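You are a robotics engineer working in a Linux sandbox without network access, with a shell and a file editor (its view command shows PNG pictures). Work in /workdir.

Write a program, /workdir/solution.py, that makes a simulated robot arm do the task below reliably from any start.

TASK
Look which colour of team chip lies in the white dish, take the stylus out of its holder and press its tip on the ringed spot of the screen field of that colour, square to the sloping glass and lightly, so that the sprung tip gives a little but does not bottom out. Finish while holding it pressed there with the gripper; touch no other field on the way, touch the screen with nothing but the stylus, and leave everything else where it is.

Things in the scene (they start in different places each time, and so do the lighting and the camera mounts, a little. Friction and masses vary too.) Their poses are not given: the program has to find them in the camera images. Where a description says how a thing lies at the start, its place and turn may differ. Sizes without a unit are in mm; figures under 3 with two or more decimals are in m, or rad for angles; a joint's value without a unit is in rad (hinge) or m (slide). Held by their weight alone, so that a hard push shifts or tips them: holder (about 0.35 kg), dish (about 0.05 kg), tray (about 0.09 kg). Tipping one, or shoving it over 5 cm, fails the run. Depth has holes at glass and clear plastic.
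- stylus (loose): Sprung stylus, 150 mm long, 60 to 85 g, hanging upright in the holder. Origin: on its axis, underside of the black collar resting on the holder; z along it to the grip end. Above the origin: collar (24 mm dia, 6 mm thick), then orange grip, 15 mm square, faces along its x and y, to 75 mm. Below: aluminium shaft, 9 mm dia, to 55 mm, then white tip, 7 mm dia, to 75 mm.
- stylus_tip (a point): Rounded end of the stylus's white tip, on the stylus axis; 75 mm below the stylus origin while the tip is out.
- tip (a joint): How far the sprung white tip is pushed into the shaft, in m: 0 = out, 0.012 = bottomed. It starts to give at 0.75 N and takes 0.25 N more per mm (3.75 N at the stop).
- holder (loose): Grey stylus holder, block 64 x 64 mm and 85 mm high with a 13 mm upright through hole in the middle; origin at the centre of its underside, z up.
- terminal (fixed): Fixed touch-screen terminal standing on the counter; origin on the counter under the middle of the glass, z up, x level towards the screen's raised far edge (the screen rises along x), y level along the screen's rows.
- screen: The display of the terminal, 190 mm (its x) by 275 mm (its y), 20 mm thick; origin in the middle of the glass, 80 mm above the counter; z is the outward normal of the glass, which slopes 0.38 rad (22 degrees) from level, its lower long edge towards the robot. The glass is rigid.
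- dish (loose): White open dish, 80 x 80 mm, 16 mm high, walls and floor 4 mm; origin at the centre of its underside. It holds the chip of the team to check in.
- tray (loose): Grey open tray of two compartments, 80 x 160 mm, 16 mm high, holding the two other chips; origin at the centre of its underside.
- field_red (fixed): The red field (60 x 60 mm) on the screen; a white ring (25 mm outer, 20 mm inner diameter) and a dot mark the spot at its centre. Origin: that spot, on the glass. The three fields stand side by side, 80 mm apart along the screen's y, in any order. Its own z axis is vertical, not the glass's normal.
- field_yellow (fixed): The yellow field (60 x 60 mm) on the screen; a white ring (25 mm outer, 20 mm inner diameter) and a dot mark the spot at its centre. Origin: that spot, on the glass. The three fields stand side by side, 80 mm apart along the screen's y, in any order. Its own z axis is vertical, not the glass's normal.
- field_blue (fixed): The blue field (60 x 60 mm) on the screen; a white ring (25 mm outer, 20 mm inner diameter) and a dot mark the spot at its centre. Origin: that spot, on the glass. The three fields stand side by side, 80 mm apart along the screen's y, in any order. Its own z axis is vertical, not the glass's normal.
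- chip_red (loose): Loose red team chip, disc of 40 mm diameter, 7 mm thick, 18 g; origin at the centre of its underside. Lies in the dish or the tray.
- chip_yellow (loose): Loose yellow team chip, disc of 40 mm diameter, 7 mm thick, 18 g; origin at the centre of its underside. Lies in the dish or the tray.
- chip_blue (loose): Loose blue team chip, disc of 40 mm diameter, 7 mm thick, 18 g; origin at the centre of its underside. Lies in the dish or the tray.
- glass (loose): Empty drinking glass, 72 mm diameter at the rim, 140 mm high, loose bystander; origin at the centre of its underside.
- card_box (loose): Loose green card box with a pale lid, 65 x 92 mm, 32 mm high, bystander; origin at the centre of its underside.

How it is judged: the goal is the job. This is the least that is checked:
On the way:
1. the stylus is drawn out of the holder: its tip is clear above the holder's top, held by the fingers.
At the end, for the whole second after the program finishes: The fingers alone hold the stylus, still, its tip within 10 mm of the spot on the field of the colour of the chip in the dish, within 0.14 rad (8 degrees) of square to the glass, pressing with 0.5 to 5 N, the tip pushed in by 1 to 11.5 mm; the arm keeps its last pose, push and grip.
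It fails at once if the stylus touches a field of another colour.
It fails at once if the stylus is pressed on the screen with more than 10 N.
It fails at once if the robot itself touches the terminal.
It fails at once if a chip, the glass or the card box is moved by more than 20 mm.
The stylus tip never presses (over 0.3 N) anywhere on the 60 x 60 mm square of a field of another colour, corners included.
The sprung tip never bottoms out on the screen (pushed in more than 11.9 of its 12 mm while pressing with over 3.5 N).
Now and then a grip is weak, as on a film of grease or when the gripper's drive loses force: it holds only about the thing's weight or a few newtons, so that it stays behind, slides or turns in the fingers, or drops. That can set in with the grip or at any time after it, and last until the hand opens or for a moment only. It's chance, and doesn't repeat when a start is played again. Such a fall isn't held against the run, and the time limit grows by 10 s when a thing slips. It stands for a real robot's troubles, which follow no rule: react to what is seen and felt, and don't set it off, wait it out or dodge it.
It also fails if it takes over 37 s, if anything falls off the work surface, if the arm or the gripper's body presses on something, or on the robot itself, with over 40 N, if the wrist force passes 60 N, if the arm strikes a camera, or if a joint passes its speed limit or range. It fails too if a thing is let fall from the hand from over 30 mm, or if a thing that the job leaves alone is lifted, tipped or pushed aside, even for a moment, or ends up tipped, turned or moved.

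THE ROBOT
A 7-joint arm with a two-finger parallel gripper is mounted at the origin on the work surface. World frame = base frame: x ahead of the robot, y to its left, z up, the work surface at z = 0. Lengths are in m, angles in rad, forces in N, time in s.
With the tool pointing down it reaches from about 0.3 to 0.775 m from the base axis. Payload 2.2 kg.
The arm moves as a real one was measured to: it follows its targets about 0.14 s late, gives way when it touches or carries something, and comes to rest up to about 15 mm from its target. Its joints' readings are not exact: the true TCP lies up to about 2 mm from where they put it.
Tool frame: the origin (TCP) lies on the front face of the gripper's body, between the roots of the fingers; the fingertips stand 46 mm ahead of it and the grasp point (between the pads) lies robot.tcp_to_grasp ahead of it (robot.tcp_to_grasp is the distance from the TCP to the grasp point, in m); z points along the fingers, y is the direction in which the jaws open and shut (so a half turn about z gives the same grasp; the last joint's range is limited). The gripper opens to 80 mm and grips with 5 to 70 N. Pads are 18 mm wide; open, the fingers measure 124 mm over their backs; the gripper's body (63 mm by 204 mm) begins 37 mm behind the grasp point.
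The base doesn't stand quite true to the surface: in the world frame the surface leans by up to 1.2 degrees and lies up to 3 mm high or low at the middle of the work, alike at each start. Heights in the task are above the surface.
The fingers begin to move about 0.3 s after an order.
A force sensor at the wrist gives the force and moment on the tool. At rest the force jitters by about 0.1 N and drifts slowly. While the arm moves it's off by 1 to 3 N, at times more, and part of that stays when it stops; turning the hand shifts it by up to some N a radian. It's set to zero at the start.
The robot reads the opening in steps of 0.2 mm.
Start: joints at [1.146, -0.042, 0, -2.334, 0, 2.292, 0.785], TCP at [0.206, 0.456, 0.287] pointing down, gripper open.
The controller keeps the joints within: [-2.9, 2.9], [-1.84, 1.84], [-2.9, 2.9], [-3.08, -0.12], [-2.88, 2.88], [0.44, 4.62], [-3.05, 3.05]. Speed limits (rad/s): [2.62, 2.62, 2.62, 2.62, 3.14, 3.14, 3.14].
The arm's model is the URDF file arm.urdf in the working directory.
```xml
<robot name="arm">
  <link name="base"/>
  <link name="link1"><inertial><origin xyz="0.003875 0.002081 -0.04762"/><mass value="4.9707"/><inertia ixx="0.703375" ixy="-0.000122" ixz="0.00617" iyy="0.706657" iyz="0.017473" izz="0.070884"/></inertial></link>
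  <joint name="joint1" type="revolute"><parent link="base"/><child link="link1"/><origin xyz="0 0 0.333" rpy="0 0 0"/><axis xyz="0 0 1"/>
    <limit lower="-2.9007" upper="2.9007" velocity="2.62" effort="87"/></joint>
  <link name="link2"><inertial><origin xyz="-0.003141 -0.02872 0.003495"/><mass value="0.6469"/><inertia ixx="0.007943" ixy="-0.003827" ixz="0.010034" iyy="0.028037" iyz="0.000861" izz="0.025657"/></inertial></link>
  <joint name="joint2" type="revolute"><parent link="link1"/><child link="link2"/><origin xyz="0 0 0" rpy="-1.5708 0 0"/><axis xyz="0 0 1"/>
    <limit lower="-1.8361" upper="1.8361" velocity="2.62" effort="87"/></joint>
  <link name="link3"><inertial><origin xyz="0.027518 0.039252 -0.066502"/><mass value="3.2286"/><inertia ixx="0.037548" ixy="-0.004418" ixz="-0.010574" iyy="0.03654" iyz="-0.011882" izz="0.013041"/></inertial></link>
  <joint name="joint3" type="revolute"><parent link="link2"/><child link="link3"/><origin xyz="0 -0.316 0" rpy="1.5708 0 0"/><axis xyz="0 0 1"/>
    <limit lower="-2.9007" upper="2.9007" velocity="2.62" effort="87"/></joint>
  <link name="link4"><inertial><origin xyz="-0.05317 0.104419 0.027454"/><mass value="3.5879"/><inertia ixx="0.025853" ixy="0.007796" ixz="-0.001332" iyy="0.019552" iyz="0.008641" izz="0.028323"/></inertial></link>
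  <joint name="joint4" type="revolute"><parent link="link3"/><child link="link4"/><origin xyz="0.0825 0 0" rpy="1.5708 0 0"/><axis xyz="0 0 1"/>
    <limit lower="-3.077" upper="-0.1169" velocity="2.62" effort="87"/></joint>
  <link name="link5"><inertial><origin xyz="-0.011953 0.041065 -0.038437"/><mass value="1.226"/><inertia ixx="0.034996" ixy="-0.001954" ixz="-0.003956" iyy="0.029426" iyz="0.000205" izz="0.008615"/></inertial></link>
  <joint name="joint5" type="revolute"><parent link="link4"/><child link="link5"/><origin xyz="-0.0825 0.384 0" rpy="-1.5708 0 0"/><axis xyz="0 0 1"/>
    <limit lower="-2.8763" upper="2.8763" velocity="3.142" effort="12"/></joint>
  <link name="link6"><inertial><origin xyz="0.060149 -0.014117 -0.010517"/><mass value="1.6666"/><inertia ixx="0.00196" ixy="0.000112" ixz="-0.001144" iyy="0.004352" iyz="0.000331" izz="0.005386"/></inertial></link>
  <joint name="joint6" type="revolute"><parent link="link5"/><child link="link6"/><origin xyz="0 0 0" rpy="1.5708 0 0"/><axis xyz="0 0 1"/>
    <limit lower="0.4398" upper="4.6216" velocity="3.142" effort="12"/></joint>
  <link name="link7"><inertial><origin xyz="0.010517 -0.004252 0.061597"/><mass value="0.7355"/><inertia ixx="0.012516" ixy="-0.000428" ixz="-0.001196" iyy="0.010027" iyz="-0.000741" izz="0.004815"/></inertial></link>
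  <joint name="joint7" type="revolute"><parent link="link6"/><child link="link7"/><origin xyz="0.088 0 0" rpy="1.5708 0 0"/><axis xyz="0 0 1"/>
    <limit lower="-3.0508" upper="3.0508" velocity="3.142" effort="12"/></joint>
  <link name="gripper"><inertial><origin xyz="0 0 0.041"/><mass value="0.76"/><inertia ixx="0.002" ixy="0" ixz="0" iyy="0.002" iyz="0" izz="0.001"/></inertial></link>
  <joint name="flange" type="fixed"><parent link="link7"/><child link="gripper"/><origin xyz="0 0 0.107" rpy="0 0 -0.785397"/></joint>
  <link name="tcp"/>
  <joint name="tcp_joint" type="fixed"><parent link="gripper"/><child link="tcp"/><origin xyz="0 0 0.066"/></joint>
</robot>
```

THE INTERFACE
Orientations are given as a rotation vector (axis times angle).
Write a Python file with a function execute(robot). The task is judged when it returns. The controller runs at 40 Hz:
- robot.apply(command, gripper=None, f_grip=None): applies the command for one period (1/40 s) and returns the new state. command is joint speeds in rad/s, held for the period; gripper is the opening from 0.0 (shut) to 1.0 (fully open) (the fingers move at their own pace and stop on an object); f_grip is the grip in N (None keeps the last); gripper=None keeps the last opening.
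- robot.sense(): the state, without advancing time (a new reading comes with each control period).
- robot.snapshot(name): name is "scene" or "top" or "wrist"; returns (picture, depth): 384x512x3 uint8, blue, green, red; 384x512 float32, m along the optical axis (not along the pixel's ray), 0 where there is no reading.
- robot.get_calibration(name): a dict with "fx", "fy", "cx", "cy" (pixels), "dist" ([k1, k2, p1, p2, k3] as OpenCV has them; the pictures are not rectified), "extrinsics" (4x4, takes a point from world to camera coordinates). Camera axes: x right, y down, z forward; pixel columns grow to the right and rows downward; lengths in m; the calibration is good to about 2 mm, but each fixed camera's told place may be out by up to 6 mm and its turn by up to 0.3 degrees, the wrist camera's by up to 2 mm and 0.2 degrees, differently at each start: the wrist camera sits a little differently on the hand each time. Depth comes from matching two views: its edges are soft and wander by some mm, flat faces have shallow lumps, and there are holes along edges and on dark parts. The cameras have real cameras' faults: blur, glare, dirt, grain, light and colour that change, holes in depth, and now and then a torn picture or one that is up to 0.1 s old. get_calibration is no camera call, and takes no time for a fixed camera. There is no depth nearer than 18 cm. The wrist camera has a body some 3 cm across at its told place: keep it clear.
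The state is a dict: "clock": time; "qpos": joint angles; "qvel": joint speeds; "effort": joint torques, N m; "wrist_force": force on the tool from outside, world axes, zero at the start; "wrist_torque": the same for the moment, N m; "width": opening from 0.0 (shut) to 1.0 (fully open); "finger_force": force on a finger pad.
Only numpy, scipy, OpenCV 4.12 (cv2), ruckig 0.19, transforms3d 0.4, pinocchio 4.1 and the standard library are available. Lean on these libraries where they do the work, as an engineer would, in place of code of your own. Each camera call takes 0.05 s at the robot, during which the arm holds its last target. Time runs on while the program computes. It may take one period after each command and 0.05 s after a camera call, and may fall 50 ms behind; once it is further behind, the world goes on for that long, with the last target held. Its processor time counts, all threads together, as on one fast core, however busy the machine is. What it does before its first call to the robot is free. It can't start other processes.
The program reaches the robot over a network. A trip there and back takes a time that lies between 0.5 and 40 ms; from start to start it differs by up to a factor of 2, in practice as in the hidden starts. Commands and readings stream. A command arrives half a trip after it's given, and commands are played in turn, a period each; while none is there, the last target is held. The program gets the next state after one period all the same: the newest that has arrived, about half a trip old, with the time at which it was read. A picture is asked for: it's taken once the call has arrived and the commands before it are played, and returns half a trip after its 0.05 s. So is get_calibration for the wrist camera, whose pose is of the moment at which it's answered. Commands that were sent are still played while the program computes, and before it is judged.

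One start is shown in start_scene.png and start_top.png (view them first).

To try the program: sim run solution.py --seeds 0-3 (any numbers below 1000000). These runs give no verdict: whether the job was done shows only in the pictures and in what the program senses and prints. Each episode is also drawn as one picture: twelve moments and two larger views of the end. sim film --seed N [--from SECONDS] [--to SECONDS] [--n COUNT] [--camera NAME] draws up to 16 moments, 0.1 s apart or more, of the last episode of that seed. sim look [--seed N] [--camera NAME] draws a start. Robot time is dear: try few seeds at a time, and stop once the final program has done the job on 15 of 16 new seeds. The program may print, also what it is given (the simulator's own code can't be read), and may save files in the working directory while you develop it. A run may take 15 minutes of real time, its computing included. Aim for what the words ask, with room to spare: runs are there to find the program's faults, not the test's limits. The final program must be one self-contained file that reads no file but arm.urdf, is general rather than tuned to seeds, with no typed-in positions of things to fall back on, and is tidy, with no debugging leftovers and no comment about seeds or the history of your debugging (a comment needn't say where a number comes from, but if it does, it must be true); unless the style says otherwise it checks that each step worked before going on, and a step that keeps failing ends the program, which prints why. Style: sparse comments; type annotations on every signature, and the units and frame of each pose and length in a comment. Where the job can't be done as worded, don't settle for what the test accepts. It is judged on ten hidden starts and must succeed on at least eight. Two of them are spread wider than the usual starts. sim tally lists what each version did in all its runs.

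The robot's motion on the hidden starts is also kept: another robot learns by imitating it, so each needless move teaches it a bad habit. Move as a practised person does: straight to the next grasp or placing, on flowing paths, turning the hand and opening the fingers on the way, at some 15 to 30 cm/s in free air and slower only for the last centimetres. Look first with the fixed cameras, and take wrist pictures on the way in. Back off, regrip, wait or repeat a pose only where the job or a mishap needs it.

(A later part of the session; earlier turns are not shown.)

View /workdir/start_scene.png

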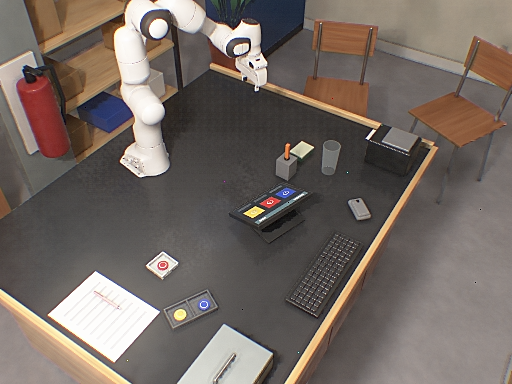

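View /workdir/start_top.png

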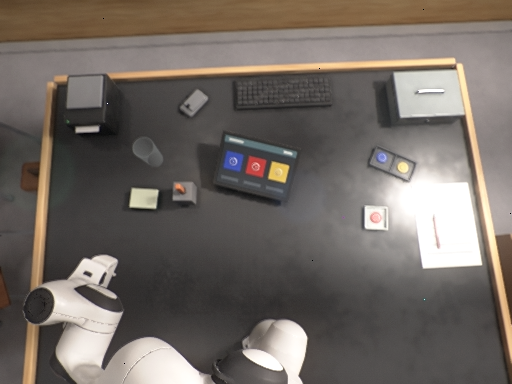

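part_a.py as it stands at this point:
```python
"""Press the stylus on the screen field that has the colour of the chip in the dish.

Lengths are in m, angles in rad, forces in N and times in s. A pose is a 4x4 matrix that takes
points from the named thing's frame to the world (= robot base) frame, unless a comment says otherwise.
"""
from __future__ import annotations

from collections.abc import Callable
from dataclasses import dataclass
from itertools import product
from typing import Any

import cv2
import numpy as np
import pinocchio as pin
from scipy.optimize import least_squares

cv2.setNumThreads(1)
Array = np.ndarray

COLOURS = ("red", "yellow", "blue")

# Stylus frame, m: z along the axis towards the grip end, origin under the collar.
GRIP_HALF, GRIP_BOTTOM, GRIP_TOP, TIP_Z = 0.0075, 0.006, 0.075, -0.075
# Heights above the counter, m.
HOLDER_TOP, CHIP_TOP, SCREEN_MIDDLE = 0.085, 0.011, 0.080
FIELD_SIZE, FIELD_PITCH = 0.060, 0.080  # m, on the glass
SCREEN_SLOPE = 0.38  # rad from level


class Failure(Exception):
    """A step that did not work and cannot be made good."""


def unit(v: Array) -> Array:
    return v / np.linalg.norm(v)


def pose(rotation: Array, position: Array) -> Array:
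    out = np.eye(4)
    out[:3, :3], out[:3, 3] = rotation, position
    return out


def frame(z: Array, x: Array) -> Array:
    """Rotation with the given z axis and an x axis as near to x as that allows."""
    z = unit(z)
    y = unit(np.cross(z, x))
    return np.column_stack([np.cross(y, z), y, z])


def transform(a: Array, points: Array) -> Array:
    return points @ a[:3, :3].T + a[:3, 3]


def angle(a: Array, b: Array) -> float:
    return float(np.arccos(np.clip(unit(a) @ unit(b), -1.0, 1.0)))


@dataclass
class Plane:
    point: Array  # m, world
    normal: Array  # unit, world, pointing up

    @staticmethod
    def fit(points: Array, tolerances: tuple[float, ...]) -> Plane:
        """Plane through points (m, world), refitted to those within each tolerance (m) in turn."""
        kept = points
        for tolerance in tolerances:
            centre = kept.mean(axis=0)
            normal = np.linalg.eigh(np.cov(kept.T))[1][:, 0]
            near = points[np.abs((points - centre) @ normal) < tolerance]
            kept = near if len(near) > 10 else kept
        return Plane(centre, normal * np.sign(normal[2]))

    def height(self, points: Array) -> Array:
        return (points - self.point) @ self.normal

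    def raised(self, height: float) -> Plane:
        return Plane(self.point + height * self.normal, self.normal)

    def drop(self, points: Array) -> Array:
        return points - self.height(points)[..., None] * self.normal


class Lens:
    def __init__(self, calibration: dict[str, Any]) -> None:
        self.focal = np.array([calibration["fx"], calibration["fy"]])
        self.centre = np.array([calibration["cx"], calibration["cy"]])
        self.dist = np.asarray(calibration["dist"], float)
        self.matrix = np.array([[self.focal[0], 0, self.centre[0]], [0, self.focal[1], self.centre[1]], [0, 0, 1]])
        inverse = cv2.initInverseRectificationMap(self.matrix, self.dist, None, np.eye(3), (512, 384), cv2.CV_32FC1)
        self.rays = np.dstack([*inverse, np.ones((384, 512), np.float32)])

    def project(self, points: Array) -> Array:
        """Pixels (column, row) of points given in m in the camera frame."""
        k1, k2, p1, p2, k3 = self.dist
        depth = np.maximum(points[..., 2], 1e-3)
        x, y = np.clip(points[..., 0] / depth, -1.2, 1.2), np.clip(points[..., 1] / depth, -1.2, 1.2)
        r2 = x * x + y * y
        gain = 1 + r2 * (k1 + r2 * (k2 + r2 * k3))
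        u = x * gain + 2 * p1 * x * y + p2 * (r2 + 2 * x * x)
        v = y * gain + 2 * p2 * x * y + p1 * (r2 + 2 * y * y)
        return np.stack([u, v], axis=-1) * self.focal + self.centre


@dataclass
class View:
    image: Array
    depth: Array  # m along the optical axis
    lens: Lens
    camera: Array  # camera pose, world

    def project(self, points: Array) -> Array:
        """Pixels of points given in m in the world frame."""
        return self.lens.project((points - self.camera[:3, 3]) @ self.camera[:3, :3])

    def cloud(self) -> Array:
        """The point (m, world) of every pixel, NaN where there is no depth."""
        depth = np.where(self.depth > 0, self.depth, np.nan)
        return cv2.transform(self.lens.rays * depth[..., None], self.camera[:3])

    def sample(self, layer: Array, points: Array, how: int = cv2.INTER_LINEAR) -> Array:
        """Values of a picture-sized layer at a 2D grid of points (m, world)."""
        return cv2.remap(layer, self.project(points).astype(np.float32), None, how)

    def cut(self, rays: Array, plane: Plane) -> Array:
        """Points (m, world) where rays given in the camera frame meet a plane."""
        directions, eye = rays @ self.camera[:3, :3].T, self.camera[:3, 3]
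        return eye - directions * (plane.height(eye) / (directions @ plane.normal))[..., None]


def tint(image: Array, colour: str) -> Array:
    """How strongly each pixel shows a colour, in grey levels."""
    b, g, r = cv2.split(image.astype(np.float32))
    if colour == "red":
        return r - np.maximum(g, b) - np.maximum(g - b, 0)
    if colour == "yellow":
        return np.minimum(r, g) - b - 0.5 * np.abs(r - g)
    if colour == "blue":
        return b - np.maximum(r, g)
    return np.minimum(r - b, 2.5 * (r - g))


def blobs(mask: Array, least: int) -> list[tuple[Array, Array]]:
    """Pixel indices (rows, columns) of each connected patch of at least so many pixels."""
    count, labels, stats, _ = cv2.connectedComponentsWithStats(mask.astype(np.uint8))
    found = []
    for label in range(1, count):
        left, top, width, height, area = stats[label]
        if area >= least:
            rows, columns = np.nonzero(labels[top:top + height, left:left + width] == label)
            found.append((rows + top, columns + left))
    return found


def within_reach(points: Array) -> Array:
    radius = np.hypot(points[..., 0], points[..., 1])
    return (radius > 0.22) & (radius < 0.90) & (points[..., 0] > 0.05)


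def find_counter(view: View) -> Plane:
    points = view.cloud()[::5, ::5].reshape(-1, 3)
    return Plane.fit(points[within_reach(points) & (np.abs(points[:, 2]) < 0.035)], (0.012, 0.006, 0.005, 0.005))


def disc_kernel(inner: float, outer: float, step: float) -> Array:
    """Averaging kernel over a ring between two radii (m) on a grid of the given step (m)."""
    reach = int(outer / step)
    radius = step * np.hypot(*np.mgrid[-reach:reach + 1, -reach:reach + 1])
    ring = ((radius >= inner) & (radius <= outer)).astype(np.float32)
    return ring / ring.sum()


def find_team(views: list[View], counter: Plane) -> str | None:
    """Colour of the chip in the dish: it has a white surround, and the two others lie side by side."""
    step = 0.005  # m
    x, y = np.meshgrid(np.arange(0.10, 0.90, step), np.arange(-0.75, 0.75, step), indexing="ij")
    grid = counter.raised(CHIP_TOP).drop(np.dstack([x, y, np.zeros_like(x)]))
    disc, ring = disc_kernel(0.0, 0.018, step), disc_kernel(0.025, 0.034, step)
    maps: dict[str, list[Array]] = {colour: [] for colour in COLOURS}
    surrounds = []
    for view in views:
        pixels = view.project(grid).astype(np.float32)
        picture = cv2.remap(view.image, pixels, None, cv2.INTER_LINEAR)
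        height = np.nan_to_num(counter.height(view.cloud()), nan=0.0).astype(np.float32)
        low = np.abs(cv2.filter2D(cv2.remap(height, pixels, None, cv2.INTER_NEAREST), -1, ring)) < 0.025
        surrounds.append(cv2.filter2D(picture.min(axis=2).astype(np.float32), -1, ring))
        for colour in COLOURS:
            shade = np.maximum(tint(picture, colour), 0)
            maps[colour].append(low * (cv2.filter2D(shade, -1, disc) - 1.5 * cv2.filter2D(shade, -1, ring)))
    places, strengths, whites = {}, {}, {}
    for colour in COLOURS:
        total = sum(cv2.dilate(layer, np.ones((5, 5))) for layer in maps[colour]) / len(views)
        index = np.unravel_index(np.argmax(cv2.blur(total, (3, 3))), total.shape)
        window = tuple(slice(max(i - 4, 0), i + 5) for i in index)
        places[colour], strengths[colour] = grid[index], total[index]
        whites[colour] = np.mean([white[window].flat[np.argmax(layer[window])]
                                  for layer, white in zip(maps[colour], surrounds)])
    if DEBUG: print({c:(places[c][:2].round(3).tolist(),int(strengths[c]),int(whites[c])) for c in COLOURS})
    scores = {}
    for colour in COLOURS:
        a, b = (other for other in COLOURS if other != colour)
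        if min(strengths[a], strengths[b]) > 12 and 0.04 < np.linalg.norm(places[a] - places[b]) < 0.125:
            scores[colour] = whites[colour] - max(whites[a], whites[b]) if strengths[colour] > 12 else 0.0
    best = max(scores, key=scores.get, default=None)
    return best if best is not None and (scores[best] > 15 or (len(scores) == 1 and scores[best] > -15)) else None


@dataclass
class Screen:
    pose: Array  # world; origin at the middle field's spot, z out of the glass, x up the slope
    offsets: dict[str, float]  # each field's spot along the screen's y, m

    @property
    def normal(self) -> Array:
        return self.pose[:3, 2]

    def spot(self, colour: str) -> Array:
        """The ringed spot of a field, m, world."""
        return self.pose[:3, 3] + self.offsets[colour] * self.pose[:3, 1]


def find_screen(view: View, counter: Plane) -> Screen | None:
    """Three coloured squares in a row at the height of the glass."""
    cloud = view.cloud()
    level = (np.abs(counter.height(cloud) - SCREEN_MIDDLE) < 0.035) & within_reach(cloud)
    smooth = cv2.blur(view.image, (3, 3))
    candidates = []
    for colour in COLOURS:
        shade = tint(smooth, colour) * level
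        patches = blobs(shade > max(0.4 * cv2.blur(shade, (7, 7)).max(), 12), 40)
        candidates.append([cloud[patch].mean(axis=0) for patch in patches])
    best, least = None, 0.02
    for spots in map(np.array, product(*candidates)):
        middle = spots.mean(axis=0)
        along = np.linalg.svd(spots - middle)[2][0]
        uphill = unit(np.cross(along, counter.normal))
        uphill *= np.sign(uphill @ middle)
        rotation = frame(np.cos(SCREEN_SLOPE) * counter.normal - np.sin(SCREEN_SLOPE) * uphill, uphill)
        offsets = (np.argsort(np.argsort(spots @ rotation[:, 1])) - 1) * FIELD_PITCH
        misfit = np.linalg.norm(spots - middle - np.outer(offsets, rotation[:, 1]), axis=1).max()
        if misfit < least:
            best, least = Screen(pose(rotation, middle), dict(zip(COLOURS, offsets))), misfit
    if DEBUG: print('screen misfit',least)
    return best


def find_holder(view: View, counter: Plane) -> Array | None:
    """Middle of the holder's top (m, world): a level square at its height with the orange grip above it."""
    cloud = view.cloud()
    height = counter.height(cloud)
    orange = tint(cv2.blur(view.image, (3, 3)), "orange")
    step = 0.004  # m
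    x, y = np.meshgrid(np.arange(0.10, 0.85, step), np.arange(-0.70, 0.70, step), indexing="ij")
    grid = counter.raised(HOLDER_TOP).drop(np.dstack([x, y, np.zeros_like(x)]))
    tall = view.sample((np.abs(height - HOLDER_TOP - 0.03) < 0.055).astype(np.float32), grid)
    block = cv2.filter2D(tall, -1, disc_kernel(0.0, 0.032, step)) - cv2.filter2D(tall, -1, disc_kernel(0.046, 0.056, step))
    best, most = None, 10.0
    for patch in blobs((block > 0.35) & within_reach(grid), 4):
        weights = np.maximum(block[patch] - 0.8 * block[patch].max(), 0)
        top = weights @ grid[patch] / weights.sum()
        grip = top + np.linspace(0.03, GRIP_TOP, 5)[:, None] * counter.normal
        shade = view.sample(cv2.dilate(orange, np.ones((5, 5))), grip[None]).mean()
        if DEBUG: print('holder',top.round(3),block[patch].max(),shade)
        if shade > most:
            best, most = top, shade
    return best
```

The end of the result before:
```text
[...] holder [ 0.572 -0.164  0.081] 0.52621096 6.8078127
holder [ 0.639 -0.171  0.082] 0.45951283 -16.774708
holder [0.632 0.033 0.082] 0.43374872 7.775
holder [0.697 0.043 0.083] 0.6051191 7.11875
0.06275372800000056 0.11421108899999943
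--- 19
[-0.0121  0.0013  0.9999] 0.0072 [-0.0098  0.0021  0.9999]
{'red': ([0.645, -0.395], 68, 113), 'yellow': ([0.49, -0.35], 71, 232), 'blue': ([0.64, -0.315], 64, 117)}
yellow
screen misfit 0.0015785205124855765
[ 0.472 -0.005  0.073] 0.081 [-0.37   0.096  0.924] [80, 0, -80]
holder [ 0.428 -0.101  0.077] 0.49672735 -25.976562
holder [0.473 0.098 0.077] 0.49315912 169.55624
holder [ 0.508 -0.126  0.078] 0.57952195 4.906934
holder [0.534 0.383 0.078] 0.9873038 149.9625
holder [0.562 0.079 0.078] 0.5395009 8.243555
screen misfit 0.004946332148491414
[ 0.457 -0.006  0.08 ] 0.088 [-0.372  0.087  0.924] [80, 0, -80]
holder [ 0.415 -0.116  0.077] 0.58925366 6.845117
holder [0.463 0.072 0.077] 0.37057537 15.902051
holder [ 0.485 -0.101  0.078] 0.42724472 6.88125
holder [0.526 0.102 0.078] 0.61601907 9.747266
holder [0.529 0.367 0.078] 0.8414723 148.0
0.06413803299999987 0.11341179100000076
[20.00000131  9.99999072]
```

```bash
cd /workdir; python3 - <<'E'
s=open('part_a.py').read()
s=s.replace("def find_holder(view: View, counter: Plane)","def find_holder(view: View, counter: Plane, screen: Screen)")
s=s.replace("""    best, most = None, 10.0
    for patch in blobs((block > 0.35) & within_reach(grid), 4):""","""    best, most = None, 15.0
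    for patch in blobs((block > 0.45) & within_reach(grid) & ~screen.covers(grid), 4):""")
s=s.replace('''* self.pose[:3, 1]

''','''* self.pose[:3, 1]

    def covers(self, points: Array) -> Array:
        """Whether points (m, world) lie straight above or below the display."""
        local = (points - self.pose[:3, 3]) @ frame(UP, self.pose[:3, 0])
        return (np.abs(local[..., 0]) < 0.100) & (np.abs(local[..., 1]) < 0.145)

''',1)
s=s.replace('COLOURS = (','UP = np.array([0.0, 0.0, 1.0])\nCOLOURS = (')
open('part_a.py','w').write(s)
E
cat > exp1_b.py <<'E'
import pickle,os
DEBUG=False
def execute(robot):
    m=pin.buildModelFromUrdf('arm.urdf');dt=m.createData();fid=m.getFrameId('tcp')
    def fk(q):
        pin.framesForwardKinematics(m,dt,q);return dt.oMf[fid].homogeneous.copy()
    V=[]
    for n in('top','scene'):
        c=robot.get_calibration(n);V.append(View(*robot.snapshot(n),Lens(c),np.linalg.inv(c['extrinsics'])))
    cw=robot.get_calibration('wrist')
    c=find_counter(V[0]);sc=find_screen(V[0],c);h=find_holder(V[0],c,sc);team=find_team(V,c)
    s=robot.sense();q=s['qpos'].copy();T=fk(q);he=np.linalg.inv(T)@np.linalg.inv(cw['extrinsics'])
    print(he.round(4),s['clock'])
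    log=[];pics=[]
    def go(G,dur,hold=0,g=None):
        nonlocal q
        A=fk(q);w=pin.log3(G[:3,:3]@A[:3,:3].T);n=int(dur*40)
        for i in range(1,n+1+int(hold*40)):
            u=min(i/n,1);u=u**3*(10-15*u+6*u*u)
            D=pose(pin.exp3(w*u)@A[:3,:3],A[:3,3]+u*(G[:3,3]-A[:3,3]));qn=q.copy()
            for _ in range(2):
                C=fk(qn);J=pin.computeFrameJacobian(m,dt,qn,fid,pin.LOCAL_WORLD_ALIGNED)
                qn+=np.linalg.pinv(J)@np.r_[D[:3,3]-C[:3,3],pin.log3(D[:3,:3]@C[:3,:3].T)]
            s=robot.apply((qn-q)*40,gripper=g);q=qn
            log.append(dict(s,qt=q.copy(),T=fk(s['qpos']),D=D))
    def snap():
        t0=robot.sense()['clock'];im=robot.snapshot('wrist');s=robot.sense()
        pics.append((im,fk(s['qpos'])@he,t0,s['clock']))
    R=frame(-c.normal,h*[1,1,0])
    go(pose(R,h+c.normal*.20),1.5,.3,.55);snap()
    go(pose(R,h+c.normal*.145),.7,1);snap()
    go(pose(R,h+c.normal*.20),1.0,.5);snap()
    R=frame(-sc.normal,sc.spot(team)*[1,1,0])
    go(pose(R,sc.spot(team)+sc.normal*.22),2,1,.19);snap()
    go(pose(R,sc.spot(team)+sc.normal*.18),.8,.5);snap()
    go(pose(R,sc.spot(team)+sc.normal*.155),2,1);snap()
    pickle.dump(dict(log=log,pics=pics,cw=cw,h=h,spot=sc.spot(team),n=sc.normal),open('data/e%d.pkl'%len([f for f in os.listdir('data') if f[0]=='e']),'wb'))
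E
cat part_a.py exp1_b.py > exp1.py; sim run exp1.py --seeds 3-4
cat > pl.py <<'E'
import cv2,numpy as np
def plot(rows,fn,W=1400,H=190):
    out=[]
    for name,t,Y in rows:
        Y=np.array(Y,float).reshape(len(t),-1);t=np.array(t);im=np.full((H,W,3),255,'u1');lo,hi=np.nanmin(Y),np.nanmax(Y)+1e-9
        X=lambda t_:60+(t_-t[0])/(t[-1]-t[0])*(W-70)
        for k in np.arange(np.ceil(t[0]),t[-1],1): cv2.line(im,(int(X(k)),0),(int(X(k)),H),(220,)*3);cv2.putText(im,'%d'%k,(int(X(k)),H-2),0,.4,(0,0,0))
        for v in np.linspace(lo,hi,5):
            y=int(H-12-(v-lo)/(hi-lo)*(H-24));cv2.line(im,(60,y),(W,y),(230,)*3);cv2.putText(im,'%.3g'%v,(0,y+4),0,.4,(0,0,0))
        for j in range(Y.shape[1]):
            cv2.polylines(im,[np.c_[X(t),H-12-(np.nan_to_num(Y[:,j])-lo)/(hi-lo)*(H-24)].astype('i4')],0,[(0,0,255),(0,160,0),(255,0,0),(0,180,200),(200,0,200),(200,200,0),(0,0,0)][j],1,cv2.LINE_AA)
        cv2.putText(im,name,(70,14),0,.5,(0,0,0));out.append(im)
    cv2.imwrite(fn,np.vstack(out))
E
cat > v3.py <<'E'
import pickle,numpy as np,cv2
from pl import plot
rows=[];ims=[]
for k in(0,1):
    d=pickle.load(open(f'data/e{k}.pkl','rb'));L=d['log'];t=np.array([l['clock'] for l in L])
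    g=lambda f:np.array([f(l) for l in L])
    qt=g(lambda l:l['qt']);q=g(lambda l:l['qpos']);D=g(lambda l:l['D'][:3,3]);T=g(lambda l:l['T'][:3,3])
    sh=lambda A,n=6:np.vstack([np.repeat(A[:1],n,0),A[:-n]])
    rows+=[('qt',t,qt-qt[0]),('qerr mrad',t,1e3*(q-sh(qt))),('err mm',t,1e3*(T-sh(D))),('F',t,g(lambda l:l['wrist_force']))]
    ims+=[p[0][0] for p in d['pics']];print([p[2:] for p in d['pics']])
plot(rows,'pics/a.png')
cv2.imwrite('pics/b.png',np.vstack([np.hstack(ims[i:i+3]) for i in range(0,12,3)]))
E
python3 v3.py
```

View /workdir/pics/a.png

View /workdir/pics/b.png

```text
seed 3: ran (14.19 s, 0.06 s of it while the program computed)
  peaks (forces smoothed over 0.04 s; joint_speed as a share of its limit): {'wrist_N': 1.68, 'joint_speed': 0.29}
  printed:
    [[-2.000e-04 -9.285e-01 -3.713e-01  8.090e-02]
     [ 1.000e+00 -0.000e+00 -5.000e-04  1.500e-03]
     [ 4.000e-04 -3.713e-01  9.285e-01 -4.650e-02]
     [ 0.000e+00  0.000e+00  0.000e+00  1.000e+00]] 0.1917
seed 4: ran (14.21 s, 0.09 s of it while the program computed)
  peaks (forces smoothed over 0.04 s; joint_speed as a share of its limit): {'wrist_N': 1.55, 'joint_speed': 0.45}
  printed:
    [[-2.000e-04 -9.285e-01 -3.713e-01  8.090e-02]
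     [ 1.000e+00 -0.000e+00 -5.000e-04  1.500e-03]
     [ 4.000e-04 -3.713e-01  9.285e-01 -4.650e-02]
     [ 0.000e+00  0.000e+00  0.000e+00  1.000e+00]] 0.225
seed 3 drawn, picture: /workdir/pics/film_22_3.png
seed 4 drawn, picture: /workdir/pics/film_22_4.png
2 run
[(1.9917, 2.0583), (3.7583, 3.825), (5.325, 5.3917), (8.3917, 8.4583), (9.7583, 9.8167), (12.8167, 12.8833)]
[(2.025, 2.0917), (3.7917, 3.8583), (5.3583, 5.425), (8.425, 8.4833), (9.7833, 9.8417), (12.8417, 12.9083)]
```

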